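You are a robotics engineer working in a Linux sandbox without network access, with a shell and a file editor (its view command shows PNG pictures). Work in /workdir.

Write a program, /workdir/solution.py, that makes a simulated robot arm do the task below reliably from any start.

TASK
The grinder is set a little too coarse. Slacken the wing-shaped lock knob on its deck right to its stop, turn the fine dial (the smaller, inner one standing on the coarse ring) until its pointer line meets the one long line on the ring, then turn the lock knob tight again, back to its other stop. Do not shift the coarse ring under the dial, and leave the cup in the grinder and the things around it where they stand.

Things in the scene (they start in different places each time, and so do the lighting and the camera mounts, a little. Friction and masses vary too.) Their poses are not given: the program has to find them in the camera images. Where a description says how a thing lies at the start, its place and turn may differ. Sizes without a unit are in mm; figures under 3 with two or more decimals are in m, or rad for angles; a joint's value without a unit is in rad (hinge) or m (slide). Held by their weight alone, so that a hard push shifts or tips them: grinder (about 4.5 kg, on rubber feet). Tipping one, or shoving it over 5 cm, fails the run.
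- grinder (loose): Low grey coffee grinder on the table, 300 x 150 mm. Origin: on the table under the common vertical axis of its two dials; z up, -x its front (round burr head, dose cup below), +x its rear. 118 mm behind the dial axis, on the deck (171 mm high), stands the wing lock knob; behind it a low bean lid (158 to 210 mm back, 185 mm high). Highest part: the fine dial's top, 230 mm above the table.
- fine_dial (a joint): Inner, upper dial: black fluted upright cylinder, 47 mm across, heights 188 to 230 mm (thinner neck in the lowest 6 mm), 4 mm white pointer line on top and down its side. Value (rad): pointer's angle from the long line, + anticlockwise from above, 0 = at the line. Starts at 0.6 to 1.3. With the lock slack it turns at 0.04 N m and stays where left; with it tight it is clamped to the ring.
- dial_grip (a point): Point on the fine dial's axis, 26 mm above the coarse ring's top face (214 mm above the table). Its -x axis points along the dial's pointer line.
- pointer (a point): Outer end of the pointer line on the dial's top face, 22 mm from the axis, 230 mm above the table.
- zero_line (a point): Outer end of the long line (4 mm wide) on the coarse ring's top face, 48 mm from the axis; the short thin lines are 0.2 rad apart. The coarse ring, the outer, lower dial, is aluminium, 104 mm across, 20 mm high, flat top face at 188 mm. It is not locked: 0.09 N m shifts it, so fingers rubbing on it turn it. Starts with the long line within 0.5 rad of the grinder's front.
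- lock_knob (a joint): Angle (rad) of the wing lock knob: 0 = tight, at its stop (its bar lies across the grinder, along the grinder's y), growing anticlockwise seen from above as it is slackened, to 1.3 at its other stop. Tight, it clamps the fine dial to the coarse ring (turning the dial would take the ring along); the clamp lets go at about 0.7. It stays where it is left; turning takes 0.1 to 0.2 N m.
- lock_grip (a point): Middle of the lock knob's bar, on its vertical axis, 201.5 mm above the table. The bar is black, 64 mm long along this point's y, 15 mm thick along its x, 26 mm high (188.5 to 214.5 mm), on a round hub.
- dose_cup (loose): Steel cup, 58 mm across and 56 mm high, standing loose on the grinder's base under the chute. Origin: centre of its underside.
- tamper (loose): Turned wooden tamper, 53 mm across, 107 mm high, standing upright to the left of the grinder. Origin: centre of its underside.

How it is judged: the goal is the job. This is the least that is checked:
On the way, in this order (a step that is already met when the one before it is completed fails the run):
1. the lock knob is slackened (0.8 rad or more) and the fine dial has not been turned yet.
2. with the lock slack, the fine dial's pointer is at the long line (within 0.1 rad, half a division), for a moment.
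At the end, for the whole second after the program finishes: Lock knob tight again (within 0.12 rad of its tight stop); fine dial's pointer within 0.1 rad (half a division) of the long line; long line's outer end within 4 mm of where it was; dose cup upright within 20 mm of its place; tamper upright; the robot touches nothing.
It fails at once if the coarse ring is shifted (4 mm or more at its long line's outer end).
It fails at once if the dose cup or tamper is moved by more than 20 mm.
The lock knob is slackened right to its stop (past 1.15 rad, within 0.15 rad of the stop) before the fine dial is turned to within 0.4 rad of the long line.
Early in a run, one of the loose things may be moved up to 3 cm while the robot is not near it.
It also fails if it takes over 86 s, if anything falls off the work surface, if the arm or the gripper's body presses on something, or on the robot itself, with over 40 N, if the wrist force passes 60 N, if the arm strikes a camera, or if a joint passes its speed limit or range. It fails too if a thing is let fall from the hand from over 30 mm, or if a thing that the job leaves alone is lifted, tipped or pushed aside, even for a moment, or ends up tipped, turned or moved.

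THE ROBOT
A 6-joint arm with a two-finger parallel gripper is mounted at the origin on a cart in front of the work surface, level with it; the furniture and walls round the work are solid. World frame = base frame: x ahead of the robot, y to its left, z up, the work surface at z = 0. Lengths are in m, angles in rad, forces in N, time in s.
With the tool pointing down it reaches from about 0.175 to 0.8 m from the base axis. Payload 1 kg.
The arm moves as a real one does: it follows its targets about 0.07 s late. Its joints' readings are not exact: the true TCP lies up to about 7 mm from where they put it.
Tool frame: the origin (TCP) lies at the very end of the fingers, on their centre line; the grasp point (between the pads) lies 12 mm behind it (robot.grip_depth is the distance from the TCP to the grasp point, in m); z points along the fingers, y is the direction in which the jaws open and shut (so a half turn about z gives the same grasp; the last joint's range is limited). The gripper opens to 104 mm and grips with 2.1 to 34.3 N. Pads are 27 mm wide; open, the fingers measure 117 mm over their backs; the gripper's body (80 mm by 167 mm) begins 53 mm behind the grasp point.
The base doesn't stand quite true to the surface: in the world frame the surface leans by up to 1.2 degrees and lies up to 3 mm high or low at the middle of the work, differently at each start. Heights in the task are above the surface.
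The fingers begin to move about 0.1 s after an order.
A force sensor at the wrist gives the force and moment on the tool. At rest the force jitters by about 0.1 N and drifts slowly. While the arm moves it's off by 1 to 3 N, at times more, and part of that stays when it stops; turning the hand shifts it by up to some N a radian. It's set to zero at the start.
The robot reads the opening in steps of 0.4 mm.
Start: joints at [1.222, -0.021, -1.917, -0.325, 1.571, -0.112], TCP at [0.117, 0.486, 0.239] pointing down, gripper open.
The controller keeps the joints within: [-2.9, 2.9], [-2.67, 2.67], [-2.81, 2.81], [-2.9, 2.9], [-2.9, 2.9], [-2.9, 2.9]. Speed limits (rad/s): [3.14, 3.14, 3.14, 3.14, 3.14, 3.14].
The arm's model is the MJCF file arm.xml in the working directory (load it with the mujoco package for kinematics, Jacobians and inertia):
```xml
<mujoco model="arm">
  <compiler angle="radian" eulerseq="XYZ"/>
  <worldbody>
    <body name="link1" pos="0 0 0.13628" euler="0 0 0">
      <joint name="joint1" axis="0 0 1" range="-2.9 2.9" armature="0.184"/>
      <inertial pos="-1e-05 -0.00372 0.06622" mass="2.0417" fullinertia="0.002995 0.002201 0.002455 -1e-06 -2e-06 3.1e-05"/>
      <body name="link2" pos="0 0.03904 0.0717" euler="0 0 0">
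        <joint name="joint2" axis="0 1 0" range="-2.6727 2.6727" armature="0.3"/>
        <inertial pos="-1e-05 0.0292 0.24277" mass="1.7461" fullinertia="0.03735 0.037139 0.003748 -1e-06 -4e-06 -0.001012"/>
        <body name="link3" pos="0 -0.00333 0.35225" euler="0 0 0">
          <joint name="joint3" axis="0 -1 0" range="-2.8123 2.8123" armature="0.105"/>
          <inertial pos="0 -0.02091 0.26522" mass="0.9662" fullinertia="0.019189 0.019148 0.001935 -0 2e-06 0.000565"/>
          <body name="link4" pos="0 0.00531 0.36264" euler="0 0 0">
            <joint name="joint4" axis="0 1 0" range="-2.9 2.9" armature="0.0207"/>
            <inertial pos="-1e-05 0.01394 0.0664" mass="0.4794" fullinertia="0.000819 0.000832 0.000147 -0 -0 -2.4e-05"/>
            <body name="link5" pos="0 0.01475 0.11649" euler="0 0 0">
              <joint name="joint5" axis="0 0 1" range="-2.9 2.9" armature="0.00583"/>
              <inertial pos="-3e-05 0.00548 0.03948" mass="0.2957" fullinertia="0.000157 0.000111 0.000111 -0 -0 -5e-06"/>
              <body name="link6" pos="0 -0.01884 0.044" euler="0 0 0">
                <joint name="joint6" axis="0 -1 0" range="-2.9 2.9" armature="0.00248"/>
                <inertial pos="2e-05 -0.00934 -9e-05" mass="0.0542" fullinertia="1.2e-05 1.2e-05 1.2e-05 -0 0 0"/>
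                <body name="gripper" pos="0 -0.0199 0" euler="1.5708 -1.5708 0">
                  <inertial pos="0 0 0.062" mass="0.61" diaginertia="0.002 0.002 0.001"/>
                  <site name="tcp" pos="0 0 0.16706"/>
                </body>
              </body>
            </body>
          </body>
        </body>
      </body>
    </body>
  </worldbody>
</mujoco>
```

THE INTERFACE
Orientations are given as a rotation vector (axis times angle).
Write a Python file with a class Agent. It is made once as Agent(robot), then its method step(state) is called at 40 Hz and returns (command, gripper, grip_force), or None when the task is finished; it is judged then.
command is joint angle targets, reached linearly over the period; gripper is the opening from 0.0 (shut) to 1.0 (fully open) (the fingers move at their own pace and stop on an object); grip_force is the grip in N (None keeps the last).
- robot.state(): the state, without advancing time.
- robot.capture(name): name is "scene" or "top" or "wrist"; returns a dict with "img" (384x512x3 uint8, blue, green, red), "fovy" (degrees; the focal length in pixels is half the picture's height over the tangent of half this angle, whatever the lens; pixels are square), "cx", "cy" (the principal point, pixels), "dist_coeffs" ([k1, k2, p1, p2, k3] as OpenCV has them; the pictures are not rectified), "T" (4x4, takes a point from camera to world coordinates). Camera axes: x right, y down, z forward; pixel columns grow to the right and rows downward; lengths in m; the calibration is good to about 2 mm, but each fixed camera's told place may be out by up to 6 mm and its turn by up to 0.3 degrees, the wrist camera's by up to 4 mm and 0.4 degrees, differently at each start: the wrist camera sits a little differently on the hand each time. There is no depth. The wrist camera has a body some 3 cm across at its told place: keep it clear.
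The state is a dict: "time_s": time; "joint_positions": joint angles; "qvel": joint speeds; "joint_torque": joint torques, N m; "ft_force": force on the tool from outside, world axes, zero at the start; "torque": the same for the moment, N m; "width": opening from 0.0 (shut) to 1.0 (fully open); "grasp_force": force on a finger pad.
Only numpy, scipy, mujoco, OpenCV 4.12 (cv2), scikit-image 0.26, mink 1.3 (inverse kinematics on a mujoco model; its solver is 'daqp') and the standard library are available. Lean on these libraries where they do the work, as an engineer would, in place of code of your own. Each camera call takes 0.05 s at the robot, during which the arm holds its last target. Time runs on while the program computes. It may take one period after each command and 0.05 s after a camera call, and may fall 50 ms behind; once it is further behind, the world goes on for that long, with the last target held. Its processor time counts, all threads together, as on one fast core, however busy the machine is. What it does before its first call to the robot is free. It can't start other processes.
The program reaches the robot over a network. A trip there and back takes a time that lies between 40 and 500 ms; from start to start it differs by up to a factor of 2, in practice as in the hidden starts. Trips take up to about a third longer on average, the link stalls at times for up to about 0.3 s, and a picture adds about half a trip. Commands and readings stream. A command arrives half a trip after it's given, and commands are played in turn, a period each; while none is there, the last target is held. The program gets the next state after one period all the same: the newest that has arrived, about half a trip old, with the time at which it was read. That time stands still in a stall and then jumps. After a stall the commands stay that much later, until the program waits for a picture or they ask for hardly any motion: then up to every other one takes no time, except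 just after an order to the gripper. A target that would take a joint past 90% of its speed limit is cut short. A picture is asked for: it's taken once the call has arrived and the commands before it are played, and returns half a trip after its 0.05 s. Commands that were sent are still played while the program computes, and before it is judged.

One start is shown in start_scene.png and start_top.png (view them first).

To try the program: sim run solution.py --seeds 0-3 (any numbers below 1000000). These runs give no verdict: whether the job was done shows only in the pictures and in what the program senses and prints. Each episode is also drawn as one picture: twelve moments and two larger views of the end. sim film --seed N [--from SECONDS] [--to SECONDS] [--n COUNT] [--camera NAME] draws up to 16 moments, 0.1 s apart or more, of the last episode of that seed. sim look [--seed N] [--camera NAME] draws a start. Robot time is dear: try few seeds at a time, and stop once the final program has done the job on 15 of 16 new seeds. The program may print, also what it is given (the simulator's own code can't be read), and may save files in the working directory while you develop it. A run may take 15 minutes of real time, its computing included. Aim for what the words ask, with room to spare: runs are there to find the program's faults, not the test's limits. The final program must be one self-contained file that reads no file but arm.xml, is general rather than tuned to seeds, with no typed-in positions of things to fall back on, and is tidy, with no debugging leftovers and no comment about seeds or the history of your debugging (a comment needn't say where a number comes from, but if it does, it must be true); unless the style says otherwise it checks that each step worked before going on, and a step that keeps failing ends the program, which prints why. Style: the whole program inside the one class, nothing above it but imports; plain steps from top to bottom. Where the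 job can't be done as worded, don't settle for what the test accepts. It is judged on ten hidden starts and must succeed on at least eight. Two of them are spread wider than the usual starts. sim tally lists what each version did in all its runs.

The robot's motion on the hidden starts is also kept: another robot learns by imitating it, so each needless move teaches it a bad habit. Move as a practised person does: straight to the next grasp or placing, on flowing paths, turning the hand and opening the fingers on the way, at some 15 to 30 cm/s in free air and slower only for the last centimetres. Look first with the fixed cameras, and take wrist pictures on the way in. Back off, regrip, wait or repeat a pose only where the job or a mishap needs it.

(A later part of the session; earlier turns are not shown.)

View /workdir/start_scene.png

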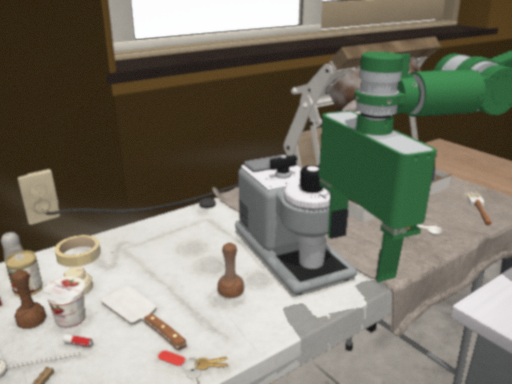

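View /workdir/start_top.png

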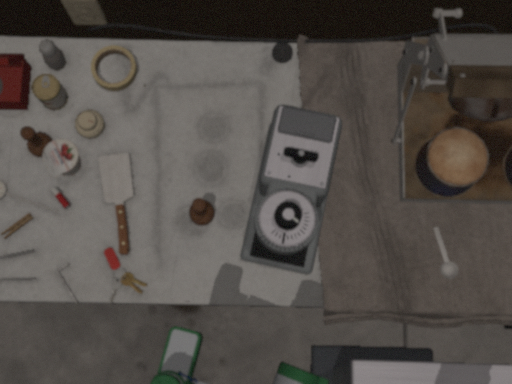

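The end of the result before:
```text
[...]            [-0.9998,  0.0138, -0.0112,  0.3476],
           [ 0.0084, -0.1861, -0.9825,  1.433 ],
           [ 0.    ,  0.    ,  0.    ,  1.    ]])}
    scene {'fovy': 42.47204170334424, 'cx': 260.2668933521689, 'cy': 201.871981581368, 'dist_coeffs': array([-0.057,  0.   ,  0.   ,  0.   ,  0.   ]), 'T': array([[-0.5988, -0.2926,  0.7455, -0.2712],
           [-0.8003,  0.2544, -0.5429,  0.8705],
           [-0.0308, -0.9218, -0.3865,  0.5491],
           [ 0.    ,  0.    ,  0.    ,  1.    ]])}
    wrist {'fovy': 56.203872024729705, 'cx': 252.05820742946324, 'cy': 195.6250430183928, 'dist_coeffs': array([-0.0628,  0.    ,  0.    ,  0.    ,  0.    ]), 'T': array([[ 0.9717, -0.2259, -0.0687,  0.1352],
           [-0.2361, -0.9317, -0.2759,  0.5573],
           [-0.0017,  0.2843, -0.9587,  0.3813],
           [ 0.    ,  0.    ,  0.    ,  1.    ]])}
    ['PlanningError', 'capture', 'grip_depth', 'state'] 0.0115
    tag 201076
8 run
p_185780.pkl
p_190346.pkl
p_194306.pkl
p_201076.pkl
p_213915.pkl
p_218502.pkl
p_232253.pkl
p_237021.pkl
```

```bash
cd /workdir; cat > u.py <<'E'
import numpy as np, cv2, pickle, glob
def proj(c,P):
    T=c["T"]; p=(P-T[:3,3])@T[:3,:3]; x=p[...,:2]/p[...,2:]
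    f=192/np.tan(np.radians(c["fovy"])/2); r2=(x**2).sum(-1,keepdims=True)
    return x*(1+c["dist_coeffs"][0]*r2)*f+[c["cx"],c["cy"]]
def ortho(c,x0,y0,z,half,res):
    g=np.arange(half,-half,-res); X,Y=np.meshgrid(x0+g,y0+g,indexing='ij')
    uv=proj(c,np.stack([X,Y,0*X+z],-1)).astype('f4')
    return cv2.remap(c["img"],uv[...,0],uv[...,1],cv2.INTER_CUBIC)
E
python -c "
from u import *
L=[pickle.load(open(f,'rb')) for f in sorted(glob.glob('d/p_*'))]
I=[ortho(c['top'],.45,.3,.188,.2,.001) for c in L]
cv2.imwrite('a.png',np.vstack([np.hstack(I[:4]),np.hstack(I[4:])]))
I=[c['scene']['img'][60:340,100:480] for c in L]
cv2.imwrite('b.png',np.vstack([np.hstack(I[:4]),np.hstack(I[4:])]))
import mujoco
m=mujoco.MjModel.from_xml_path('arm.xml');d=mujoco.MjData(m)
np.set_printoptions(precision=4,suppress=True)
for c in L[:3]:
  d.qpos[:]=c['state']['joint_positions'];mujoco.mj_forward(m,d)
  T=np.eye(4);T[:3,:3]=d.site_xmat[0].reshape(3,3);T[:3,3]=d.site_xpos[0]
  print(T,'\n',np.linalg.inv(T)@c['wrist']['T'])
"
```

View /workdir/a.png

View /workdir/b.png

```text
[[ 0.2365  0.9716 -0.0006  0.1184]
 [ 0.9716 -0.2365 -0.0067  0.4847]
 [-0.0067  0.001  -1.      0.237 ]
 [ 0.      0.      0.      1.    ]] 
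 [[ 0.0006 -0.9615 -0.2746  0.0742]
 [ 1.      0.0006  0.     -0.0004]
 [ 0.0001 -0.2746  0.9615 -0.1469]
 [ 0.      0.      0.      1.    ]]
[[ 0.2325  0.9726 -0.0037  0.1156]
 [ 0.9726 -0.2325 -0.0056  0.4855]
 [-0.0063 -0.0023 -1.      0.237 ]
 [ 0.      0.      0.      1.    ]] 
 [[ 0.0006 -0.9615 -0.2747  0.0742]
 [ 1.      0.0006  0.     -0.0004]
 [ 0.0001 -0.2747  0.9615 -0.1469]
 [ 0.      0.      0.      1.    ]]
[[ 0.2348  0.972  -0.0037  0.1168]
 [ 0.972  -0.2348 -0.0056  0.4852]
 [-0.0063 -0.0023 -1.      0.237 ]
 [ 0.      0.      0.      1.    ]] 
 [[ 0.0006 -0.9615 -0.2746  0.0742]
 [ 1.      0.0006  0.     -0.0004]
 [ 0.0001 -0.2746  0.9615 -0.1469]
 [ 0.      0.      0.      1.    ]]
```

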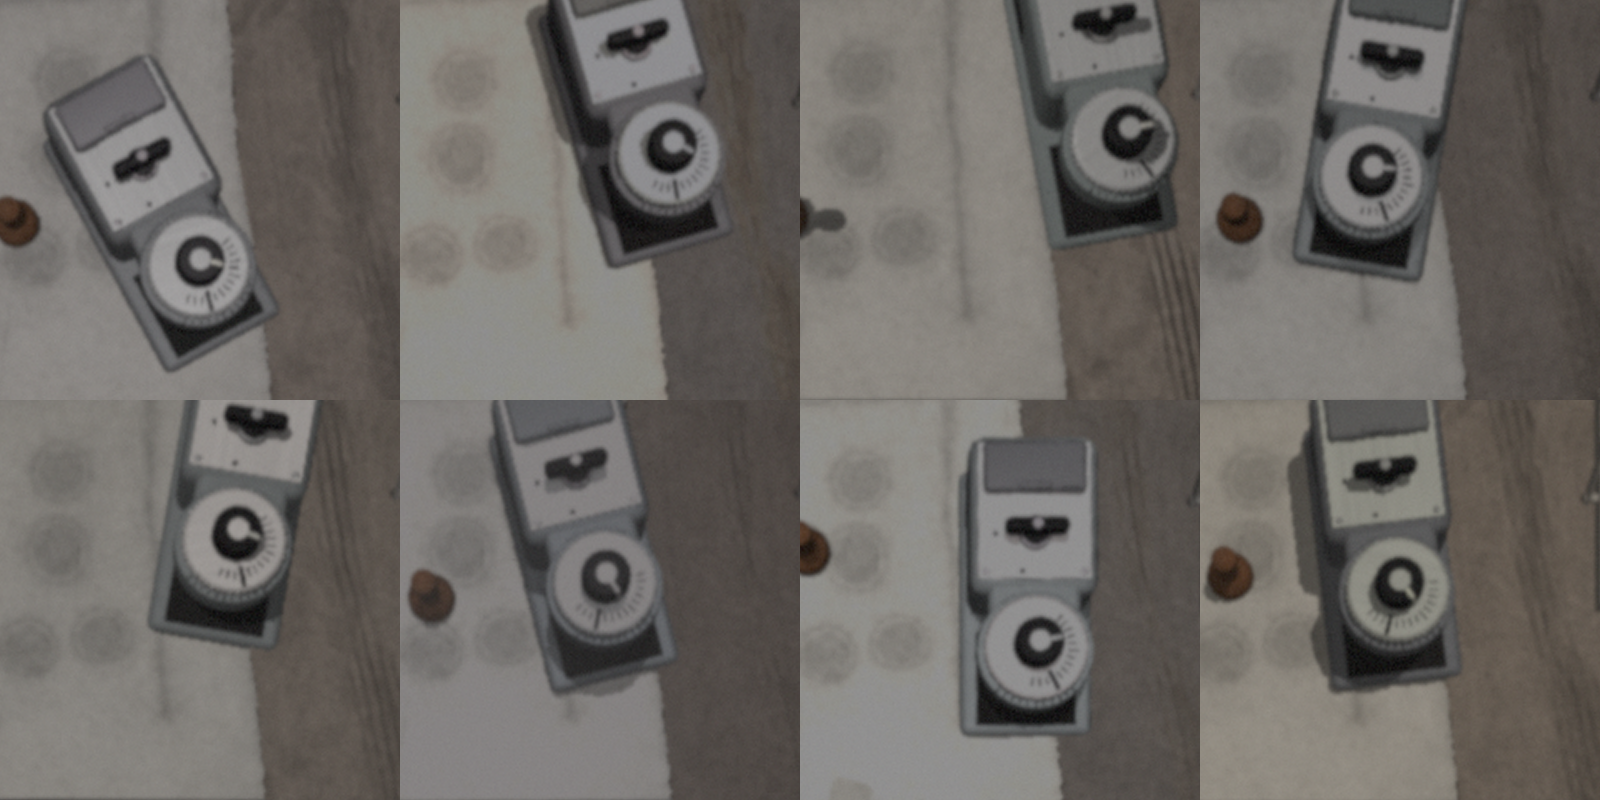

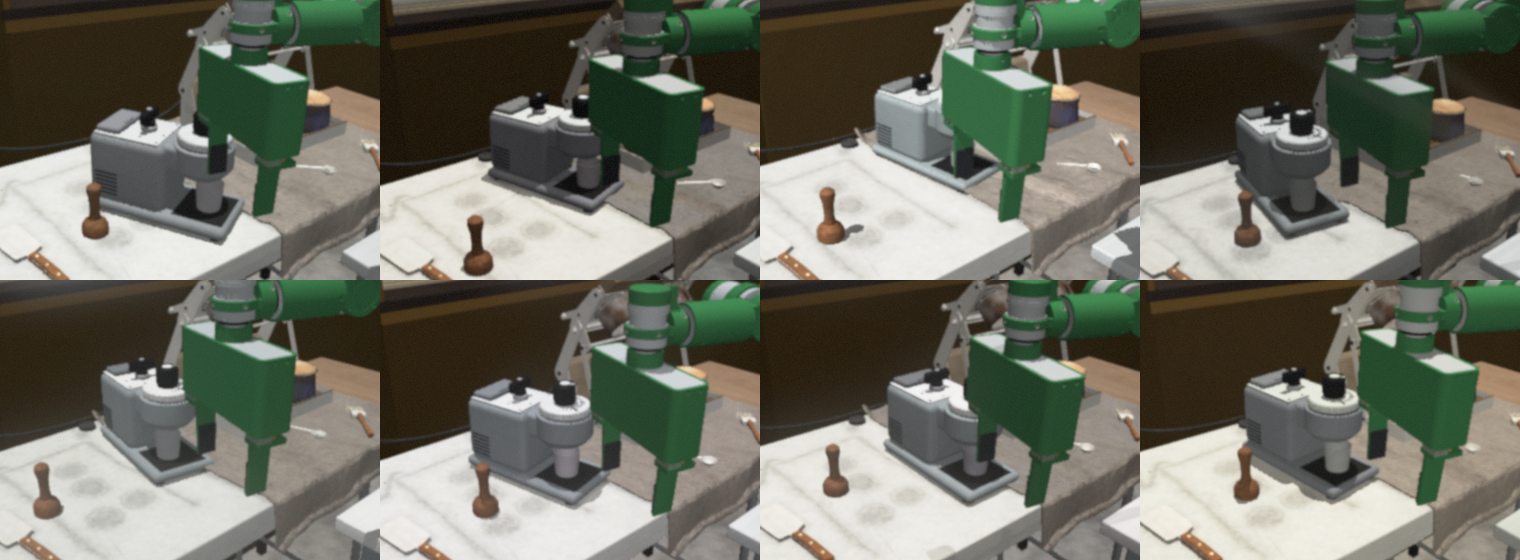

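```bash
cd /workdir; cat > probe2.py <<'E'
import numpy as np, pickle, cv2, mujoco, mink
class Agent:
    def __init__(s, robot):
        s.r=robot
        s.m=mujoco.MjModel.from_xml_path("arm.xml"); s.cfg=mink.Configuration(s.m)
        s.task=mink.FrameTask("tcp","site",1.0,0.3)
        s.g=s.run(); s.log=[]; s.pics=[]; s.w=1.0
    def step(s,st):
        s.st=st
        r=next(s.g,None)
        if r: s.log.append((st,r[0]))
        return r
    def proj(s,c,P):
        T=c["T"]; p=(P-T[:3,3])@T[:3,:3]; x=p[...,:2]/p[...,2:]
        f=192/np.tan(np.radians(c["fovy"])/2); r2=(x**2).sum(-1,keepdims=True)
        return x*(1+c["dist_coeffs"][0]*r2)*f+[c["cx"],c["cy"]]
    def samp(s,c,P):
        uv=s.proj(c,P).astype('f4')
        return cv2.remap(cv2.cvtColor(c["img"],cv2.COLOR_BGR2GRAY).astype('f4'),uv[...,0],uv[...,1],cv2.INTER_LINEAR,borderMode=cv2.BORDER_REPLICATE)
    def find(s,c):
        X,Y=np.meshgrid(np.arange(.15,.85,.002),np.arange(-.1,.65,.002),indexing='ij')
        im=s.samp(c,np.stack([X,Y,0*X+.21],-1))
        best=(-1,)
        a,b=np.meshgrid(np.arange(-30,85)*.002,np.arange(-80,81)*.002,indexing='ij')
        for yaw in np.arange(-1,1.01,.05):
            u=a*np.cos(yaw)+b*np.sin(yaw); v=-a*np.sin(yaw)+b*np.cos(yaw); r=np.hypot(u,v)
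            mask=(r<.046)|((abs(u-.115)<.03)&(abs(v)<.048))
            dark=((r<.025)&(r>.01))|((abs(u-.118)<.009)&(abs(v)<.032))
            sc=np.nan_to_num(cv2.matchTemplate(im,(~dark).astype('f4'),cv2.TM_CCOEFF_NORMED,mask=mask.astype('f4')),posinf=0)
            i,j=np.unravel_index(sc.argmax(),sc.shape)
            best=max(best,(sc[i,j],X[i+30,0],Y[0,j+80],yaw))
        return best
    def ik(s,p):
        c,n=np.cos(p[3]),np.sin(p[3])
        s.task.set_target(mink.SE3.from_rotation_and_translation(mink.SO3.from_matrix(np.array([[c,n,0],[n,-c,0],[0,0,-1.]])),p[:3]))
        for _ in range(3): s.cfg.integrate_inplace(mink.solve_ik(s.cfg,[s.task],1.,"daqp",1e-8),1.)
        return s.cfg.q
    def go(s,p,T):
        p0=s.p; p=np.array(p); n=int(T*40)
        for t in np.arange(1,n+1)/n:
            s.p=p0+(p-p0)*(3*t*t-2*t**3); yield s.ik(s.p),s.w,10
        for _ in range(4): yield s.ik(s.p),s.w,10
        s.pics.append((s.r.capture("wrist"),s.r.state(),s.p))
    def run(s):
        s.cfg.update(s.st["joint_positions"]); T=s.cfg.get_transform_frame_to_world("tcp","site").as_matrix()
        s.p=np.r_[T[:3,3],np.arctan2(T[1,0],T[0,0])]
        top=s.r.capture("top"); sc,x,y,yaw=s.find(top); print(sc,x,y,yaw)
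        D=np.array([x,y]); e=np.array([np.cos(yaw),np.sin(yaw)])
        yield from s.go([*(D+.03*e),.29,yaw-1.571],2.2)
        s.w=.5
        yield from s.go([*(D+.118*e),.25,yaw-1.571],1)
        yield from s.go([*(D+.118*e),.25,yaw-.27],1)
        s.w=.75
        yield from s.go([*(D),.25,yaw-.27],1)
        yield from s.go([*(D),.25,yaw-1.2],1)
        pickle.dump(dict(top=top,pics=s.pics,log=s.log,g=(x,y,yaw)),open(f"d/w_{int(top['T'][0,3]*1e6)}.pkl","wb"))
E
python -c "
from u import *; import probe2,time
a=probe2.Agent(None)
for f in sorted(glob.glob('d/p_*')):
  t=time.process_time();print(np.round(a.find(pickle.load(open(f,'rb'))['top']),3),time.process_time()-t)
" && sim run probe2.py --seeds 1-3 && python -c "
from u import *
L=[pickle.load(open(f,'rb')) for f in sorted(glob.glob('d/w_*'))]
cv2.imwrite('a.png',np.hstack([np.vstack([l['pics'][i][0]['img'] for i in (0,1,3,4)]) for l in L]))"
```

View /workdir/a.png

```text
[0.834 0.384 0.3   0.5  ] 0.5777286960000001
[0.767 0.496 0.23  0.3  ] 0.5192755389999999
[0.714 0.51  0.174 0.2  ] 0.5304619530000001
[ 0.775  0.472  0.328 -0.15 ] 0.5282457119999999
[ 0.746  0.508  0.264 -0.15 ] 0.5238903219999997
[0.771 0.466 0.294 0.25 ] 0.5359065059999999
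[0.81  0.402 0.264 0.   ] 0.5367773939999996
[0.739 0.46  0.302 0.15 ] 0.5190517720000001
seed 1: ran (9.72 s, 0.51 s of it while the program computed)
  peaks (forces smoothed over 0.04 s; joint_speed as a share of its limit): {'wrist_N': 0.69, 'joint_speed': 0.62}
  printed:
    0.738544 0.4600000000000003 0.3020000000000004 0.15000000000000102
seed 2: ran (9.7 s, 0.46 s of it while the program computed)
  peaks (forces smoothed over 0.04 s; joint_speed as a share of its limit): {'wrist_N': 0.92, 'joint_speed': 0.62}
  printed:
    0.71415406 0.5100000000000003 0.17400000000000024 0.20000000000000107
seed 3: ran (9.52 s, 0.52 s of it while the program computed)
  peaks (forces smoothed over 0.04 s; joint_speed as a share of its limit): {'wrist_N': 0.56, 'joint_speed': 0.62}
  printed:
    0.83393395 0.38400000000000023 0.3000000000000004 0.5000000000000013
seed 1 drawn, picture: /workdir/pics/film_11_1.png
seed 2 drawn, picture: /workdir/pics/film_11_2.png
seed 3 drawn, picture: /workdir/pics/film_11_3.png
3 run
```

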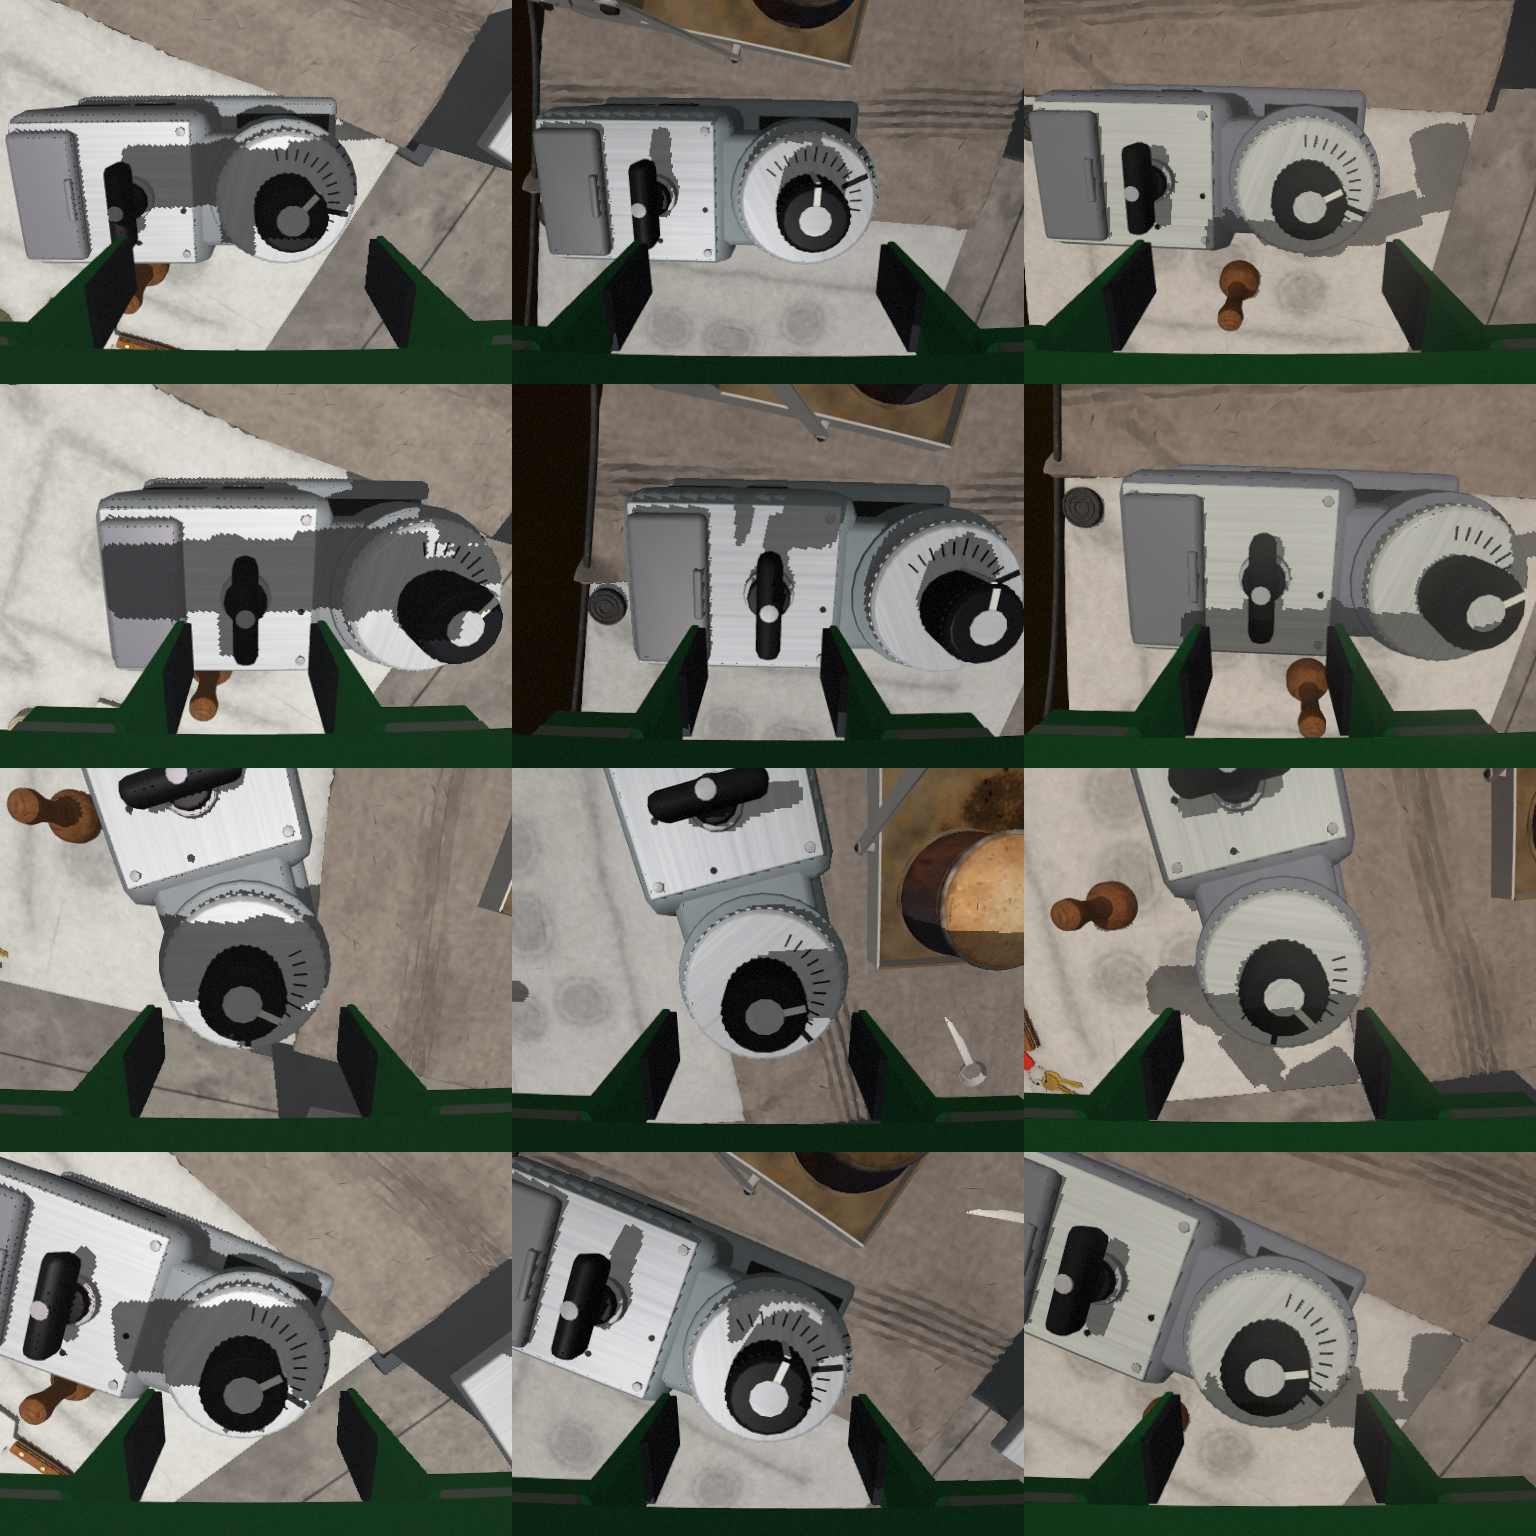

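```bash
cd /workdir; cat >> u.py <<'E'
import mujoco
np.set_printoptions(precision=4,suppress=True,linewidth=170)
m=mujoco.MjModel.from_xml_path('arm.xml');d=mujoco.MjData(m)
def fk(q):
    d.qpos[:]=q;mujoco.mj_kinematics(m,d)
    T=np.eye(4);T[:3,:3]=d.site_xmat[0].reshape(3,3);T[:3,3]=d.site_xpos[0];return T
E
python -c "
from u import *
L=[pickle.load(open(f,'rb')) for f in sorted(glob.glob('d/w_*'))]
rows=[]
for l in L:
  r=[]
  for i in (0,1):
    c,st,p=l['pics'][i];T=fk(st['joint_positions'])
    for s in (-1,1):
      uv=proj(c,T[:3,:3]@[.0135,s*st['width']*.052,0]+T[:3,3]);u,v=np.round(uv).astype(int)
      z=cv2.resize(c['img'][v-20:v+30,u-25:u+25],None,fx=8,fy=8,interpolation=0);z=(255*(z/255)**.6).astype('u1')
      cv2.circle(z,tuple(((uv-[u-25,v-20]+.5)*8).astype(int).tolist()),3,(0,0,255),-1);r.append(z)
  rows.append(np.hstack(r))
  for c,st,p in l['pics']:
    T=fk(st['joint_positions']);print(st['width'],(T[:3,3]-p[:3])*1e3,(np.linalg.inv(T)@c['T'])[:3,3],np.arctan2(T[1,0],T[0,0])-p[3],st['ft_force'],st['torque'])
cv2.imwrite('a.png',np.vstack(rows))"
```

View /workdir/a.png

View /workdir/pics/film_11_2.png

```text
0.9989589358010411 [-0.0502 -0.6638 -0.1509] [ 0.0742 -0.0003 -0.1469] -0.002060705227321602 [-0.215  -0.204  -0.8793] [-0.0266  0.0002 -0.0006]
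0.49947946790052056 [-0.0065  0.1238 -0.0451] [ 0.0742 -0.0004 -0.1467] 8.326724307283762e-05 [-0.4609 -0.6769 -0.225 ] [-0.0316  0.0057 -0.0032]
0.49947946790052056 [ 0.058   0.0598 -0.0289] [ 0.0742 -0.0004 -0.1469] 0.0026460689293854867 [ 0.0719 -0.3148 -0.6015] [-0.0217 -0.016   0.0058]
0.7492192018507808 [0.3616 0.0476 0.2839] [ 0.0744 -0.0004 -0.1471] -3.4118254548798355e-06 [-0.0804 -0.3493 -0.7654] [ 0.0042  0.0002 -0.0031]
0.7492192018507808 [ 0.1477 -0.0328 -0.0054] [ 0.0742 -0.0006 -0.1469] -0.0026857144464107474 [-0.0731 -0.915  -0.5032] [-0.0309 -0.0099 -0.0171]
0.9989589358010411 [-0.1943 -0.9436 -0.0991] [ 0.0749 -0.0003 -0.1469] -0.0025129034890982727 [ 0.3969 -0.3483  0.2487] [-0.0235 -0.0166  0.0029]
0.49947946790052056 [ 0.0301  0.1763 -0.0224] [ 0.0741 -0.0003 -0.1466] 0.00025772602467344363 [ 0.6021 -0.1852  0.5584] [-0.0271  0.0071  0.01  ]
0.49947946790052056 [-0.0418  0.5738 -0.0255] [ 0.0742 -0.0002 -0.1469] 0.0016737570459824103 [-0.0729 -0.6628  0.2626] [-0.0162 -0.0138 -0.0015]
0.7492192018507808 [ 0.3507 -0.2567  0.0912] [ 0.0743 -0.0003 -0.1471] -0.0003806845162173389 [-0.0034 -0.1836 -0.0394] [-0.0032 -0.0051  0.0095]
0.7492192018507808 [ 0.1647 -0.4287  0.0076] [ 0.0743 -0.0005 -0.147 ] -0.0025114735006621647 [-0.1343 -0.043   0.047 ] [-0.014  -0.0073  0.0025]
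0.9989589358010411 [-0.0443 -0.7414 -0.1326] [ 0.075  -0.0006 -0.1469] -0.002058517538258142 [-0.0095  0.483  -0.1631] [-0.0348 -0.0019 -0.0145]
0.49947946790052056 [ 0.9785 -1.5677 -0.0075] [ 0.0738 -0.0002 -0.1466] -0.0021273459728448074 [-0.8838  0.4822 -0.2634] [-0.0317  0.0037 -0.0026]
0.49947946790052056 [-0.3417  0.8451 -0.0092] [ 0.0742 -0.0003 -0.1469] 0.002665121778807275 [-0.9803  0.3293 -0.0271] [-0.0294  0.0026  0.0164]
0.7492192018507808 [ 0.2394 -0.0048  0.0443] [ 0.0743 -0.0006 -0.147 ] -0.0004370656557202979 [ 0.2284  0.0786 -0.0372] [-0.034  -0.0146  0.0071]
0.7492192018507808 [ 0.1881 -0.2336 -0.0032] [ 0.0742 -0.0005 -0.1469] -0.002058318145342408 [-0.7283  0.5207  0.1835] [-0.0081 -0.0133  0.0033]
```

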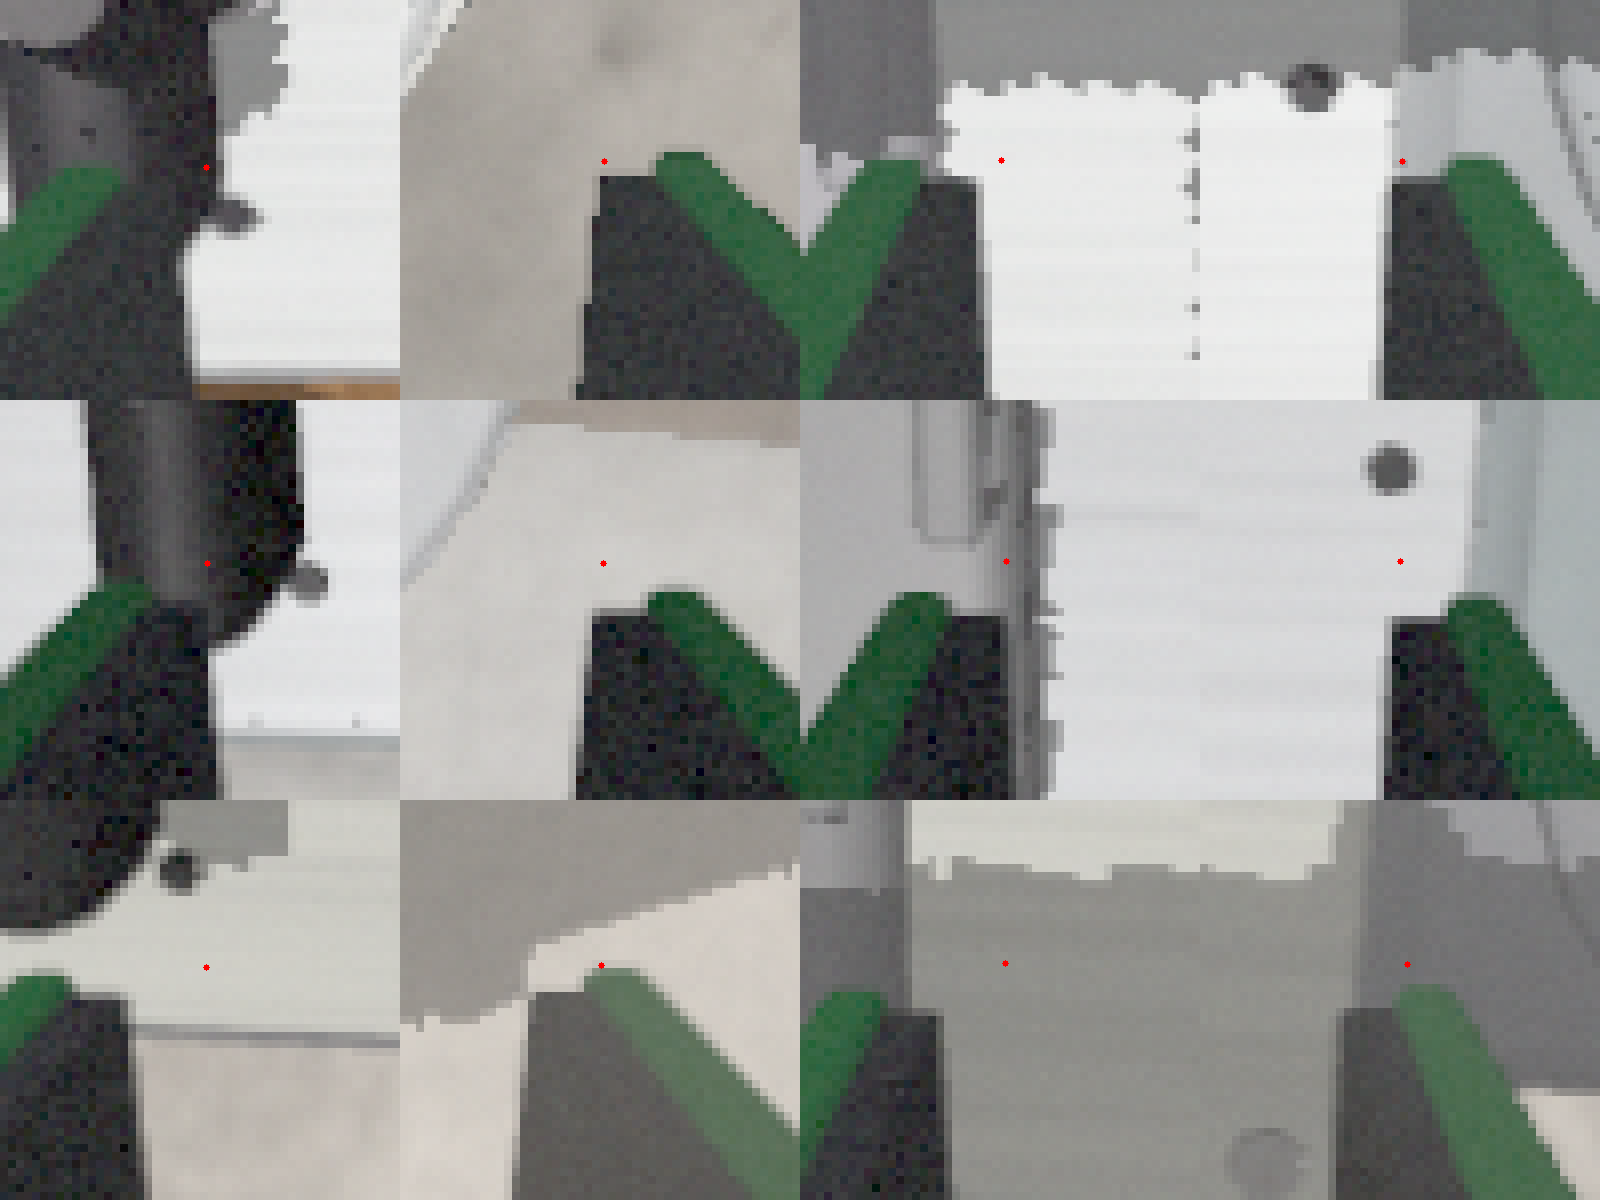

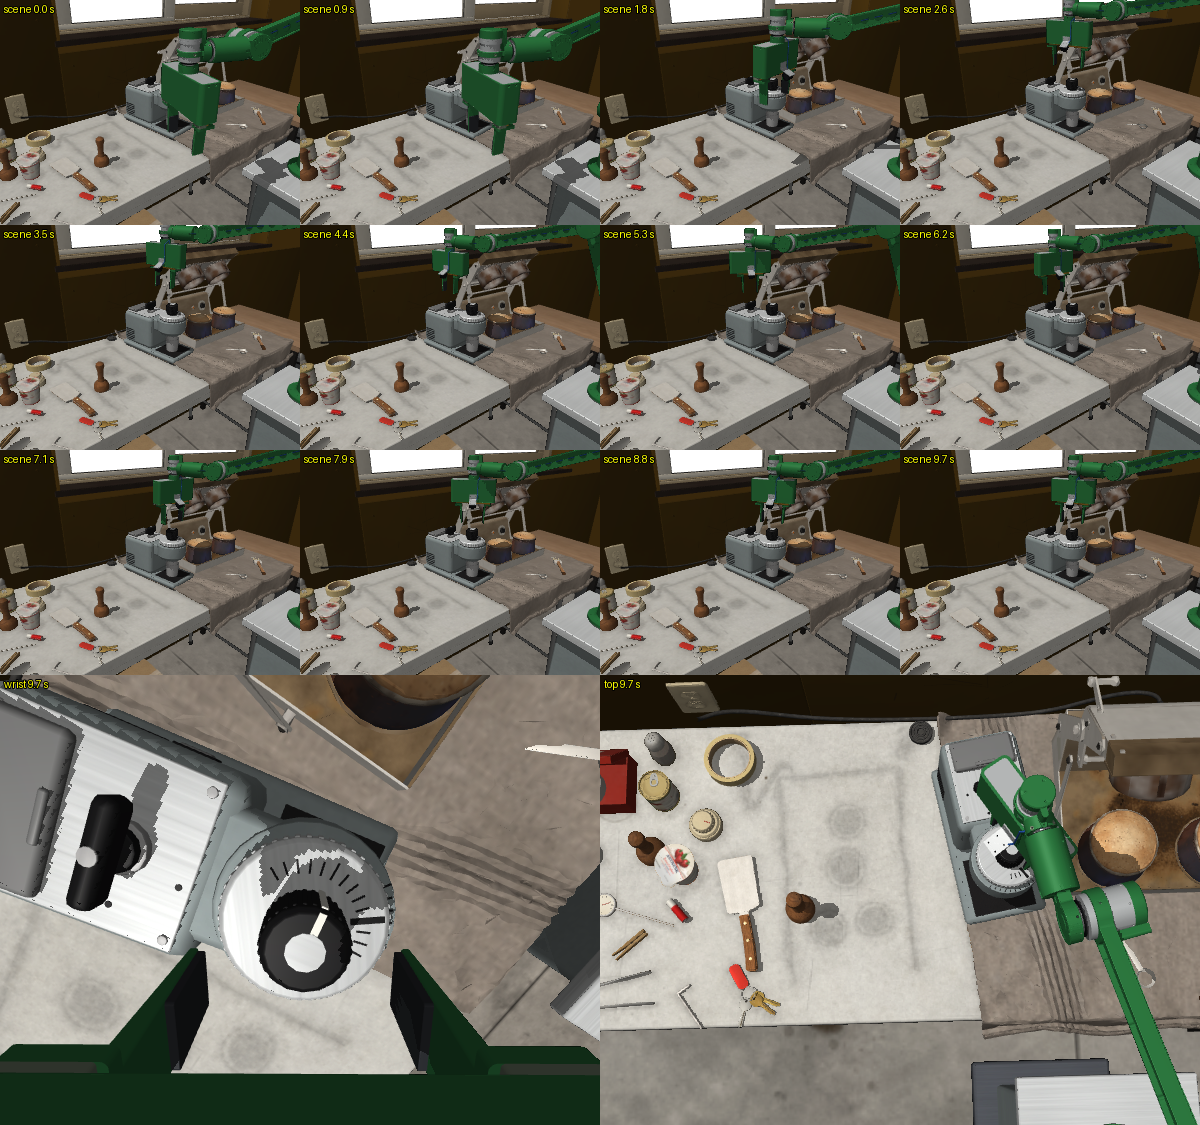

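```bash
cd /workdir; cat > solution.py <<'E'
import cv2
import mink
import mujoco
import numpy as np
from scipy.ndimage import gaussian_filter1d
from scipy.optimize import brentq, least_squares


class Agent:
    """Slackens the grinder's lock knob, sets the fine dial to the long line, and locks it again.

    The hand points down throughout, so a pose is (x, y, z, yaw of the tool's x axis).
    Units are m, rad, N and s. Methods that move the robot are generators of commands.
    """

    PERIOD = 0.025
    TRIES = 3

    # The grinder, with heights above the table.
    KNOB_BEHIND_DIAL = 0.118
    KNOB_TRAVEL = 1.3
    KNOB_TOP, DIAL_TOP, RING_TOP = 0.215, 0.230, 0.188
    KNOB_CAP_RADIUS, DIAL_CAP_RADIUS = 0.005, 0.010
    BAR_THICKNESS, DIAL_DIAMETER, LINE_WIDTH = 0.015, 0.047, 0.004

    # The hand.
    FULL_OPENING = 0.104
    FINGER_CORNER = (0.0143, 0.0562, 0.0)  # green corner nearest the camera, tool frame, hand open
    KNOB_OPENING, DIAL_OPENING = 0.045, 0.082
    KNOB_GRIP, DIAL_GRIP = 20.0, 8.0
    KNOB_DEPTH, DIAL_DEPTH = 0.020, 0.027  # how far the fingertips reach below the part's top

    def __init__(self, robot):
        cv2.setNumThreads(1)
        self.robot = robot
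        self.arm = mink.Configuration(mujoco.MjModel.from_xml_path("arm.xml"))
        self.sensed_arm = mink.Configuration(self.arm.model)
        self.tcp_task = mink.FrameTask("tcp", "site", position_cost=1.0, orientation_cost=0.3)
        self.opening, self.grip = self.FULL_OPENING, self.KNOB_GRIP
        self.mount_correction = np.eye(4)
        self.state = self.pose = None
        self.dial = self.knob = None  # centres of the two parts' top faces
        self.heading = self.line = self.pointer = None  # world angles; heading is to the rear
        self.commands = self.job()

    def step(self, state):
        self.state = state
        try:
            return next(self.commands, None)
        except RuntimeError as reason:
            print(f"Stopped: {reason}")
            return None

    # ---------------------------------------------------------------- the job

    def job(self):
        self.arm.update(self.state["joint_positions"])
        self.pose = self.sensed_pose()
        yield from self.find_grinder()
        yield from self.slacken_knob()
        yield from self.set_dial()
        yield from self.tighten_knob()
        yield from self.withdraw()

#JOB
    # ---------------------------------------------------------------- vision

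    @staticmethod
    def focal_length(picture):
        return picture["img"].shape[0] / 2 / np.tan(np.radians(picture["fovy"]) / 2)

    def project(self, picture, points):
        """Pixels of world points (vectorised: cv2.projectPoints is slow on dense grids)."""
        local = (points - picture["T"][:3, 3]) @ picture["T"][:3, :3]
        x, y = local[..., 0] / local[..., 2], local[..., 1] / local[..., 2]
        k1, k2, p1, p2, k3 = picture["dist_coeffs"]
        r2 = x * x + y * y
        gain = 1 + r2 * (k1 + r2 * (k2 + r2 * k3)) + 2 * (p1 * y + p2 * x)
        bent = np.stack([x * gain + p2 * r2, y * gain + p1 * r2], -1)
        return bent * self.focal_length(picture) + (picture["cx"], picture["cy"])

    def brightness(self, picture, x, y, z):
        """Log brightness on a 2-D array of points at height z; in logs a shadow keeps contrasts."""
        pixels = self.project(picture, np.stack(np.broadcast_arrays(x, y, z), -1))
        grey = cv2.cvtColor(picture["img"], cv2.COLOR_BGR2GRAY).astype(np.float32)
        return np.log(30 + cv2.remap(grey, pixels.astype(np.float32), None, cv2.INTER_LINEAR,
                                     borderMode=cv2.BORDER_REPLICATE))

    def match_grinder(self, picture, centre, reach, headings):
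        """Rough dial position and heading: a black ring and a black bar, each on a light ground."""
        cell = 0.003
        u, v = np.meshgrid(np.arange(-16, 50) * cell, np.arange(-16, 17) * cell, indexing="ij")
        radius, from_bar = np.hypot(u, v), abs(u - self.KNOB_BEHIND_DIAL)
        black = ((radius > 0.010) & (radius < 0.025)) | ((from_bar < 0.009) & (abs(v) < 0.032))
        known = (radius < 0.046) | (from_bar < 0.030)
        span = np.arange(-reach - 0.16, reach + 0.16, cell)
        plan = self.brightness(picture, centre[0] + span[:, None], centre[1] + span, self.KNOB_TOP)
        middle = -span[0] / cell
        matches = []
        for heading in headings:
            turn = cv2.getRotationMatrix2D((middle, middle), -np.degrees(heading), 1)
            turned = cv2.warpAffine(plan - plan.mean(), turn, plan.shape, borderMode=cv2.BORDER_REFLECT)
            scores = cv2.matchTemplate(turned, np.float32(~black), cv2.TM_CCOEFF_NORMED,
                                       mask=np.float32(known))
            along, across = span[16:16 + scores.shape[0]], span[16:16 + scores.shape[1]]
            scores[~np.isfinite(scores) | (np.hypot(along[:, None], across) > reach)] = 0
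            _, score, _, (j, i) = cv2.minMaxLoc(scores)
            matches.append((score, heading, along[i], across[j]))
        score, heading, along, across = max(matches)
        self.dbg("match", score)
        if score < 0.5:
            raise LookupError("the grinder is not to be seen")
        return np.r_[centre[:2], self.DIAL_TOP] + self.offset(heading, along, across), heading

    def find_cap(self, picture, guess, radius):
        """Centre of the light round cap on a black part, near the guess and at its height."""
        x, y, z = guess
        cell = 0.0005
        size = round(1.45 * radius / cell)
        span = np.arange(-size - 28, size + 29) * cell
        disc = np.hypot(*np.mgrid[-size:size + 1, -size:size + 1]) * cell < radius
        patch = self.brightness(picture, x + span[:, None], y + span, z)
        patch = np.minimum(patch, np.percentile(patch, 5) + 1.0)
        _, score, _, (j, i) = cv2.minMaxLoc(cv2.matchTemplate(patch, np.float32(disc), cv2.TM_CCOEFF_NORMED))
        x, y = x + span[i + size], y + span[j + size]

        angles = np.linspace(0, 2 * np.pi, 60, endpoint=False)
        rays = np.c_[np.cos(angles), np.sin(angles)]
        radii = radius + np.linspace(-0.002, 0.002, 41)
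        profiles = self.brightness(picture, x + rays[:, :1] * radii, y + rays[:, 1:] * radii, z)
        slopes = gaussian_filter1d(profiles, 2, order=1)
        rim = ((x, y) + rays * radii[slopes.argmin(1), None])[slopes.min(1) < -0.03]
        if score < 0.5 or len(rim) < 30:
            raise LookupError("the cap on the knob or dial is not to be seen")
        fit = least_squares(lambda c: np.linalg.norm(rim - c[:2], axis=1) - c[2], (x, y, radius),
                            loss="cauchy", f_scale=0.0002, x_scale=0.001, gtol=None)
        self.dbg("cap", score, len(rim), fit.x[2] * 1e3, np.median(abs(fit.fun)) * 1e3)
        return np.r_[fit.x[:2], z]

    def find_stripe(self, picture, centre, radii, width, light, guess, reach):
        """World angle, within reach of the guess, of a light or dark stripe running out from centre."""
        angles = guess + np.arange(-reach, reach, 0.005)
        across = np.linspace(-1, 1, 16, endpoint=False) * width + width / 16
        spots = np.exp(1j * angles)[:, None] * (radii[:, None] + 1j * across).ravel()
        values = self.brightness(picture, centre[0] + spots.real, centre[1] + spots.imag, centre[2])
        profiles = values.reshape(len(angles), len(radii), -1).mean(1)
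        inside = abs(across) < width / 2
        contrast = profiles[:, inside].mean(1) - profiles[:, ~inside].mean(1)
        contrast = gaussian_filter1d(contrast if light else -contrast, 2)
        self.dbg("stripe", contrast.max())
        if contrast.max() < 0.35:
            raise LookupError("the pointer, the long line or the knob's bar is not to be seen")
        return angles[contrast.argmax()]

    def calibrate_mount(self, picture):
        """Find the shift of the wrist camera that puts the open fingertips where it sees them."""
        blue, green, red = cv2.split(picture["img"].astype(np.float32))
        greenness = cv2.blur((green - np.maximum(blue, red)) / (green + 20), (2, 2), anchor=(0, 0))
        _, blobs = cv2.connectedComponents(np.uint8(greenness > 0.13), connectivity=4)
        rows, columns = np.nonzero(np.isin(blobs, blobs[-1][blobs[-1] > 0]))
        seen = []
        for side in (columns < picture["cx"], columns > picture["cx"]):
            if not side.any():
                raise LookupError("the fingers are not to be seen")
            tip = side & (rows <= np.sort(rows[side])[2] + 2)
            seen.append((columns[tip].mean() + 0.5, rows[tip].mean() - 1))
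        self.sensed_arm.update(self.robot.state()["joint_positions"])
        tool = self.sensed_arm.get_transform_frame_to_world("tcp", "site")
        corners = np.array([tool.apply(np.multiply(self.FINGER_CORNER, (1, s, 1))) for s in (-1, 1)])
        axes = picture["T"][:3, :3]
        fit = least_squares(lambda shift: (self.project(picture, corners - axes @ shift) - seen).ravel(),
                            np.zeros(3), x_scale=0.001)
        self.dbg("mount", fit.x * 1e3, fit.fun)
        if np.linalg.norm(fit.x) > 0.010 or abs(fit.fun).max() > 3:
            raise LookupError("the fingertips are not where the wrist camera should see them")
        self.mount_correction[:3, 3] = fit.x

    def corrected(self, picture):
        return {**picture, "T": picture["T"] @ self.mount_correction}

    def measure_grinder(self, picture):
        """Place the dial and knob from a wrist picture, and read the pointer and the long line."""
        headings = self.heading + np.linspace(-0.3, 0.3, 9)
        self.dial, self.heading = self.match_grinder(picture, self.dial, 0.05, headings)
        to_knob = self.offset(self.heading, self.KNOB_BEHIND_DIAL, 0, self.KNOB_TOP - self.DIAL_TOP)
        eye = picture["T"][:3, 3]
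        dial_ray = self.find_cap(picture, self.dial, self.DIAL_CAP_RADIUS) - eye
        knob_ray = self.find_cap(picture, self.dial + to_knob, self.KNOB_CAP_RADIUS) - eye

        # The known spacing of the two caps tells how far along its ray each one is.
        def caps(rise):
            return [eye + ray * (1 + rise / ray[2]) for ray in (dial_ray, knob_ray)]

        def spacing_error(rise):
            return np.linalg.norm(np.subtract(*caps(rise))[:2]) - self.KNOB_BEHIND_DIAL

        if spacing_error(-0.02) * spacing_error(0.02) > 0:
            raise LookupError("the knob and dial are not seen the right distance apart")
        self.dial, self.knob = caps(brentq(spacing_error, -0.02, 0.02))
        self.heading = np.arctan2(self.knob[1] - self.dial[1], self.knob[0] - self.dial[0])
        ring = self.dial + (0, 0, self.RING_TOP - self.DIAL_TOP)
        self.line = self.find_stripe(picture, ring, np.linspace(0.040, 0.047, 8), self.LINE_WIDTH,
                                     light=False, guess=self.heading + np.pi, reach=0.9)
        self.pointer = self.find_pointer(picture, self.dial)

    def find_pointer(self, picture, dial):
        return self.find_stripe(picture, dial, np.linspace(0.013, 0.021, 9), self.LINE_WIDTH,
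                                light=True, guess=self.line + 0.6, reach=1.3)

    @staticmethod
    def offset(heading, along, across, up=0.0):
        """World vector from its parts along and across a heading."""
        cos, sin = np.cos(heading), np.sin(heading)
        return np.array([along * cos - across * sin, along * sin + across * cos, up])

    def dbg(self, *a):
        print("   ", *[np.round(x, 3) if not isinstance(x, str) else x for x in a])
E
cat > off.py <<'E'
from u import *; import solution,time
class R:
    def state(s): return s.st
r=R()
for f in sorted(glob.glob('d/p_*')):
    l=pickle.load(open(f,'rb')); a=solution.Agent(r); r.st=l['state']; a.calibrate_mount(l['wrist'])
    T=l['top']['T']; c=T[:3,3]+T[:3,2]*(.215-T[2,3])/T[2,2]
    t=time.process_time(); print(a.match_grinder(l['top'],c,.33,np.arange(-1,1.01,.125)),time.process_time()-t)
for f in sorted(glob.glob('d/w_*')):
    print(f)
    l=pickle.load(open(f,'rb')); a=solution.Agent(r); c,r.st,p=l['pics'][0]
    a.dial=np.r_[l['g'][:2],.23]; a.heading=l['g'][2]
    t=time.process_time(); a.calibrate_mount(c); a.measure_grinder(a.corrected(c)); print(a.dial,a.knob,a.heading,a.line,a.pointer,time.process_time()-t)
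    for i in (1,2,4): print('knob',i,(a.find_cap(a.corrected(l['pics'][i][0]),a.knob,a.KNOB_CAP_RADIUS)-a.knob)*1e3)
    for i in (3,4):
        c=a.corrected(l['pics'][i][0]); D=a.find_cap(c,a.dial,a.DIAL_CAP_RADIUS); print('dial',i,(D-a.dial)*1e3,a.find_pointer(c,D)-a.pointer)
w=np.array([(s['time_s'],s['width']*104) for s,_ in l['log']]);print(w[90:125].T)
l=pickle.load(open('d/p_213915.pkl','rb'))
from scipy.optimize import least_squares
for t,s in [((440,35),(343,47)),((447,65),(385,50)),((422,50),(330,68)),((398,138),(345,150))]:
    o=least_squares(lambda P:np.r_[proj(l['top'],P)-t,proj(l['scene'],P)-s],[.7,0,.3]);print(o.x,o.fun)
E
python off.py
```

```text
    mount [ 1.108 -0.24   3.644] [ 0.001 -0.195  0.001  0.195]
    match 0.818
(array([0.3831, 0.3006, 0.23  ]), np.float64(0.5)) 0.310338279
    mount [0.154 3.198 1.363] [-0.002  0.398 -0.001 -0.398]
    match 0.713
(array([0.4925, 0.2322, 0.23  ]), np.float64(0.25)) 0.3089543800000001
    mount [ 0.545 -2.602  0.606] [-0.003  0.415 -0.002 -0.415]
    match 0.705
(array([0.5084, 0.1735, 0.23  ]), np.float64(0.25)) 0.30243726599999987
    mount [ 2.257 -0.362  2.819] [ 0.001 -0.2    0.001  0.2  ]
    match 0.738
(array([0.4692, 0.328 , 0.23  ]), np.float64(-0.125)) 0.3030476769999999
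    mount [ 0.061 -2.349  2.561] [ 0.004 -0.573  0.003  0.573]
    match 0.715
(array([0.5077, 0.2635, 0.23  ]), np.float64(-0.125)) 0.304208767
    mount [ 0.124 -0.795  4.716] [ 0.004 -0.569  0.003  0.569]
    match 0.764
(array([0.4635, 0.2943, 0.23  ]), np.float64(0.25)) 0.30577685899999985
    mount [ 1.147  1.504 -0.369] [ 0.001 -0.159  0.001  0.159]
    match 0.769
(array([0.3994, 0.2644, 0.23  ]), np.float64(0.0)) 0.30365651699999985
    mount [ 3.879 -1.74   2.424] [ 0.    -0.069  0.     0.069]
    match 0.733
(array([0.4589, 0.3025, 0.23  ]), np.float64(0.125)) 0.30245970600000005
d/w_185780.pkl
    mount [ 1.13  -0.001  3.458] [ 0.003 -0.524  0.002  0.524]
    match 0.505
    cap 0.87 56 10.03 0.104
    cap 0.62 47 5.408 0.113
    stripe 0.759
    stripe 0.857
[0.3853 0.3043 0.2212] [0.4888 0.3611 0.2062] 0.50202617300931 3.4286188265991036 4.483618826599066 0.05446331200000021
    cap 0.77 60 5.624 0.081
knob 1 [ 0.0689 -0.1483  0.    ]
    cap 0.657 50 5.639 0.072
knob 2 [0.0636 0.3138 0.    ]
    cap 0.586 48 5.449 0.141
knob 4 [0.143  0.1925 0.    ]
    cap 0.904 57 10.404 0.094
    stripe 0.909
dial 3 [0.1491 0.6746 0.    ] 0.0
    cap 0.906 57 10.423 0.09
    stripe 0.915
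dial 4 [ 0.0642 -0.0864  0.    ] -0.004999999999999893
d/w_194306.pkl
    mount [ 0.265 -1.921  0.526] [-0.003  0.588 -0.004 -0.588]
    match 0.438
Traceback (most recent call last):
  File "/workdir/off.py", line 13, in <module>
    t=time.process_time(); a.calibrate_mount(c); a.measure_grinder(a.corrected(c)); print(a.dial,a.knob,a.heading,a.line,a.pointer,time.process_time()-t)
                                                 ~~~~~~~~~~~~~~~~~^^^^^^^^^^^^^^^^
  File "/workdir/solution.py", line 184, in measure_grinder
    self.dial, self.heading = self.match_grinder(picture, self.dial, 0.05, headings)
                              ~~~~~~~~~~~~~~~~~~^^^^^^^^^^^^^^^^^^^^^^^^^^^^^^^^^^^^
  File "/workdir/solution.py", line 112, in match_grinder
    raise LookupError("the grinder is not to be seen")
LookupError: the grinder is not to be seen
```

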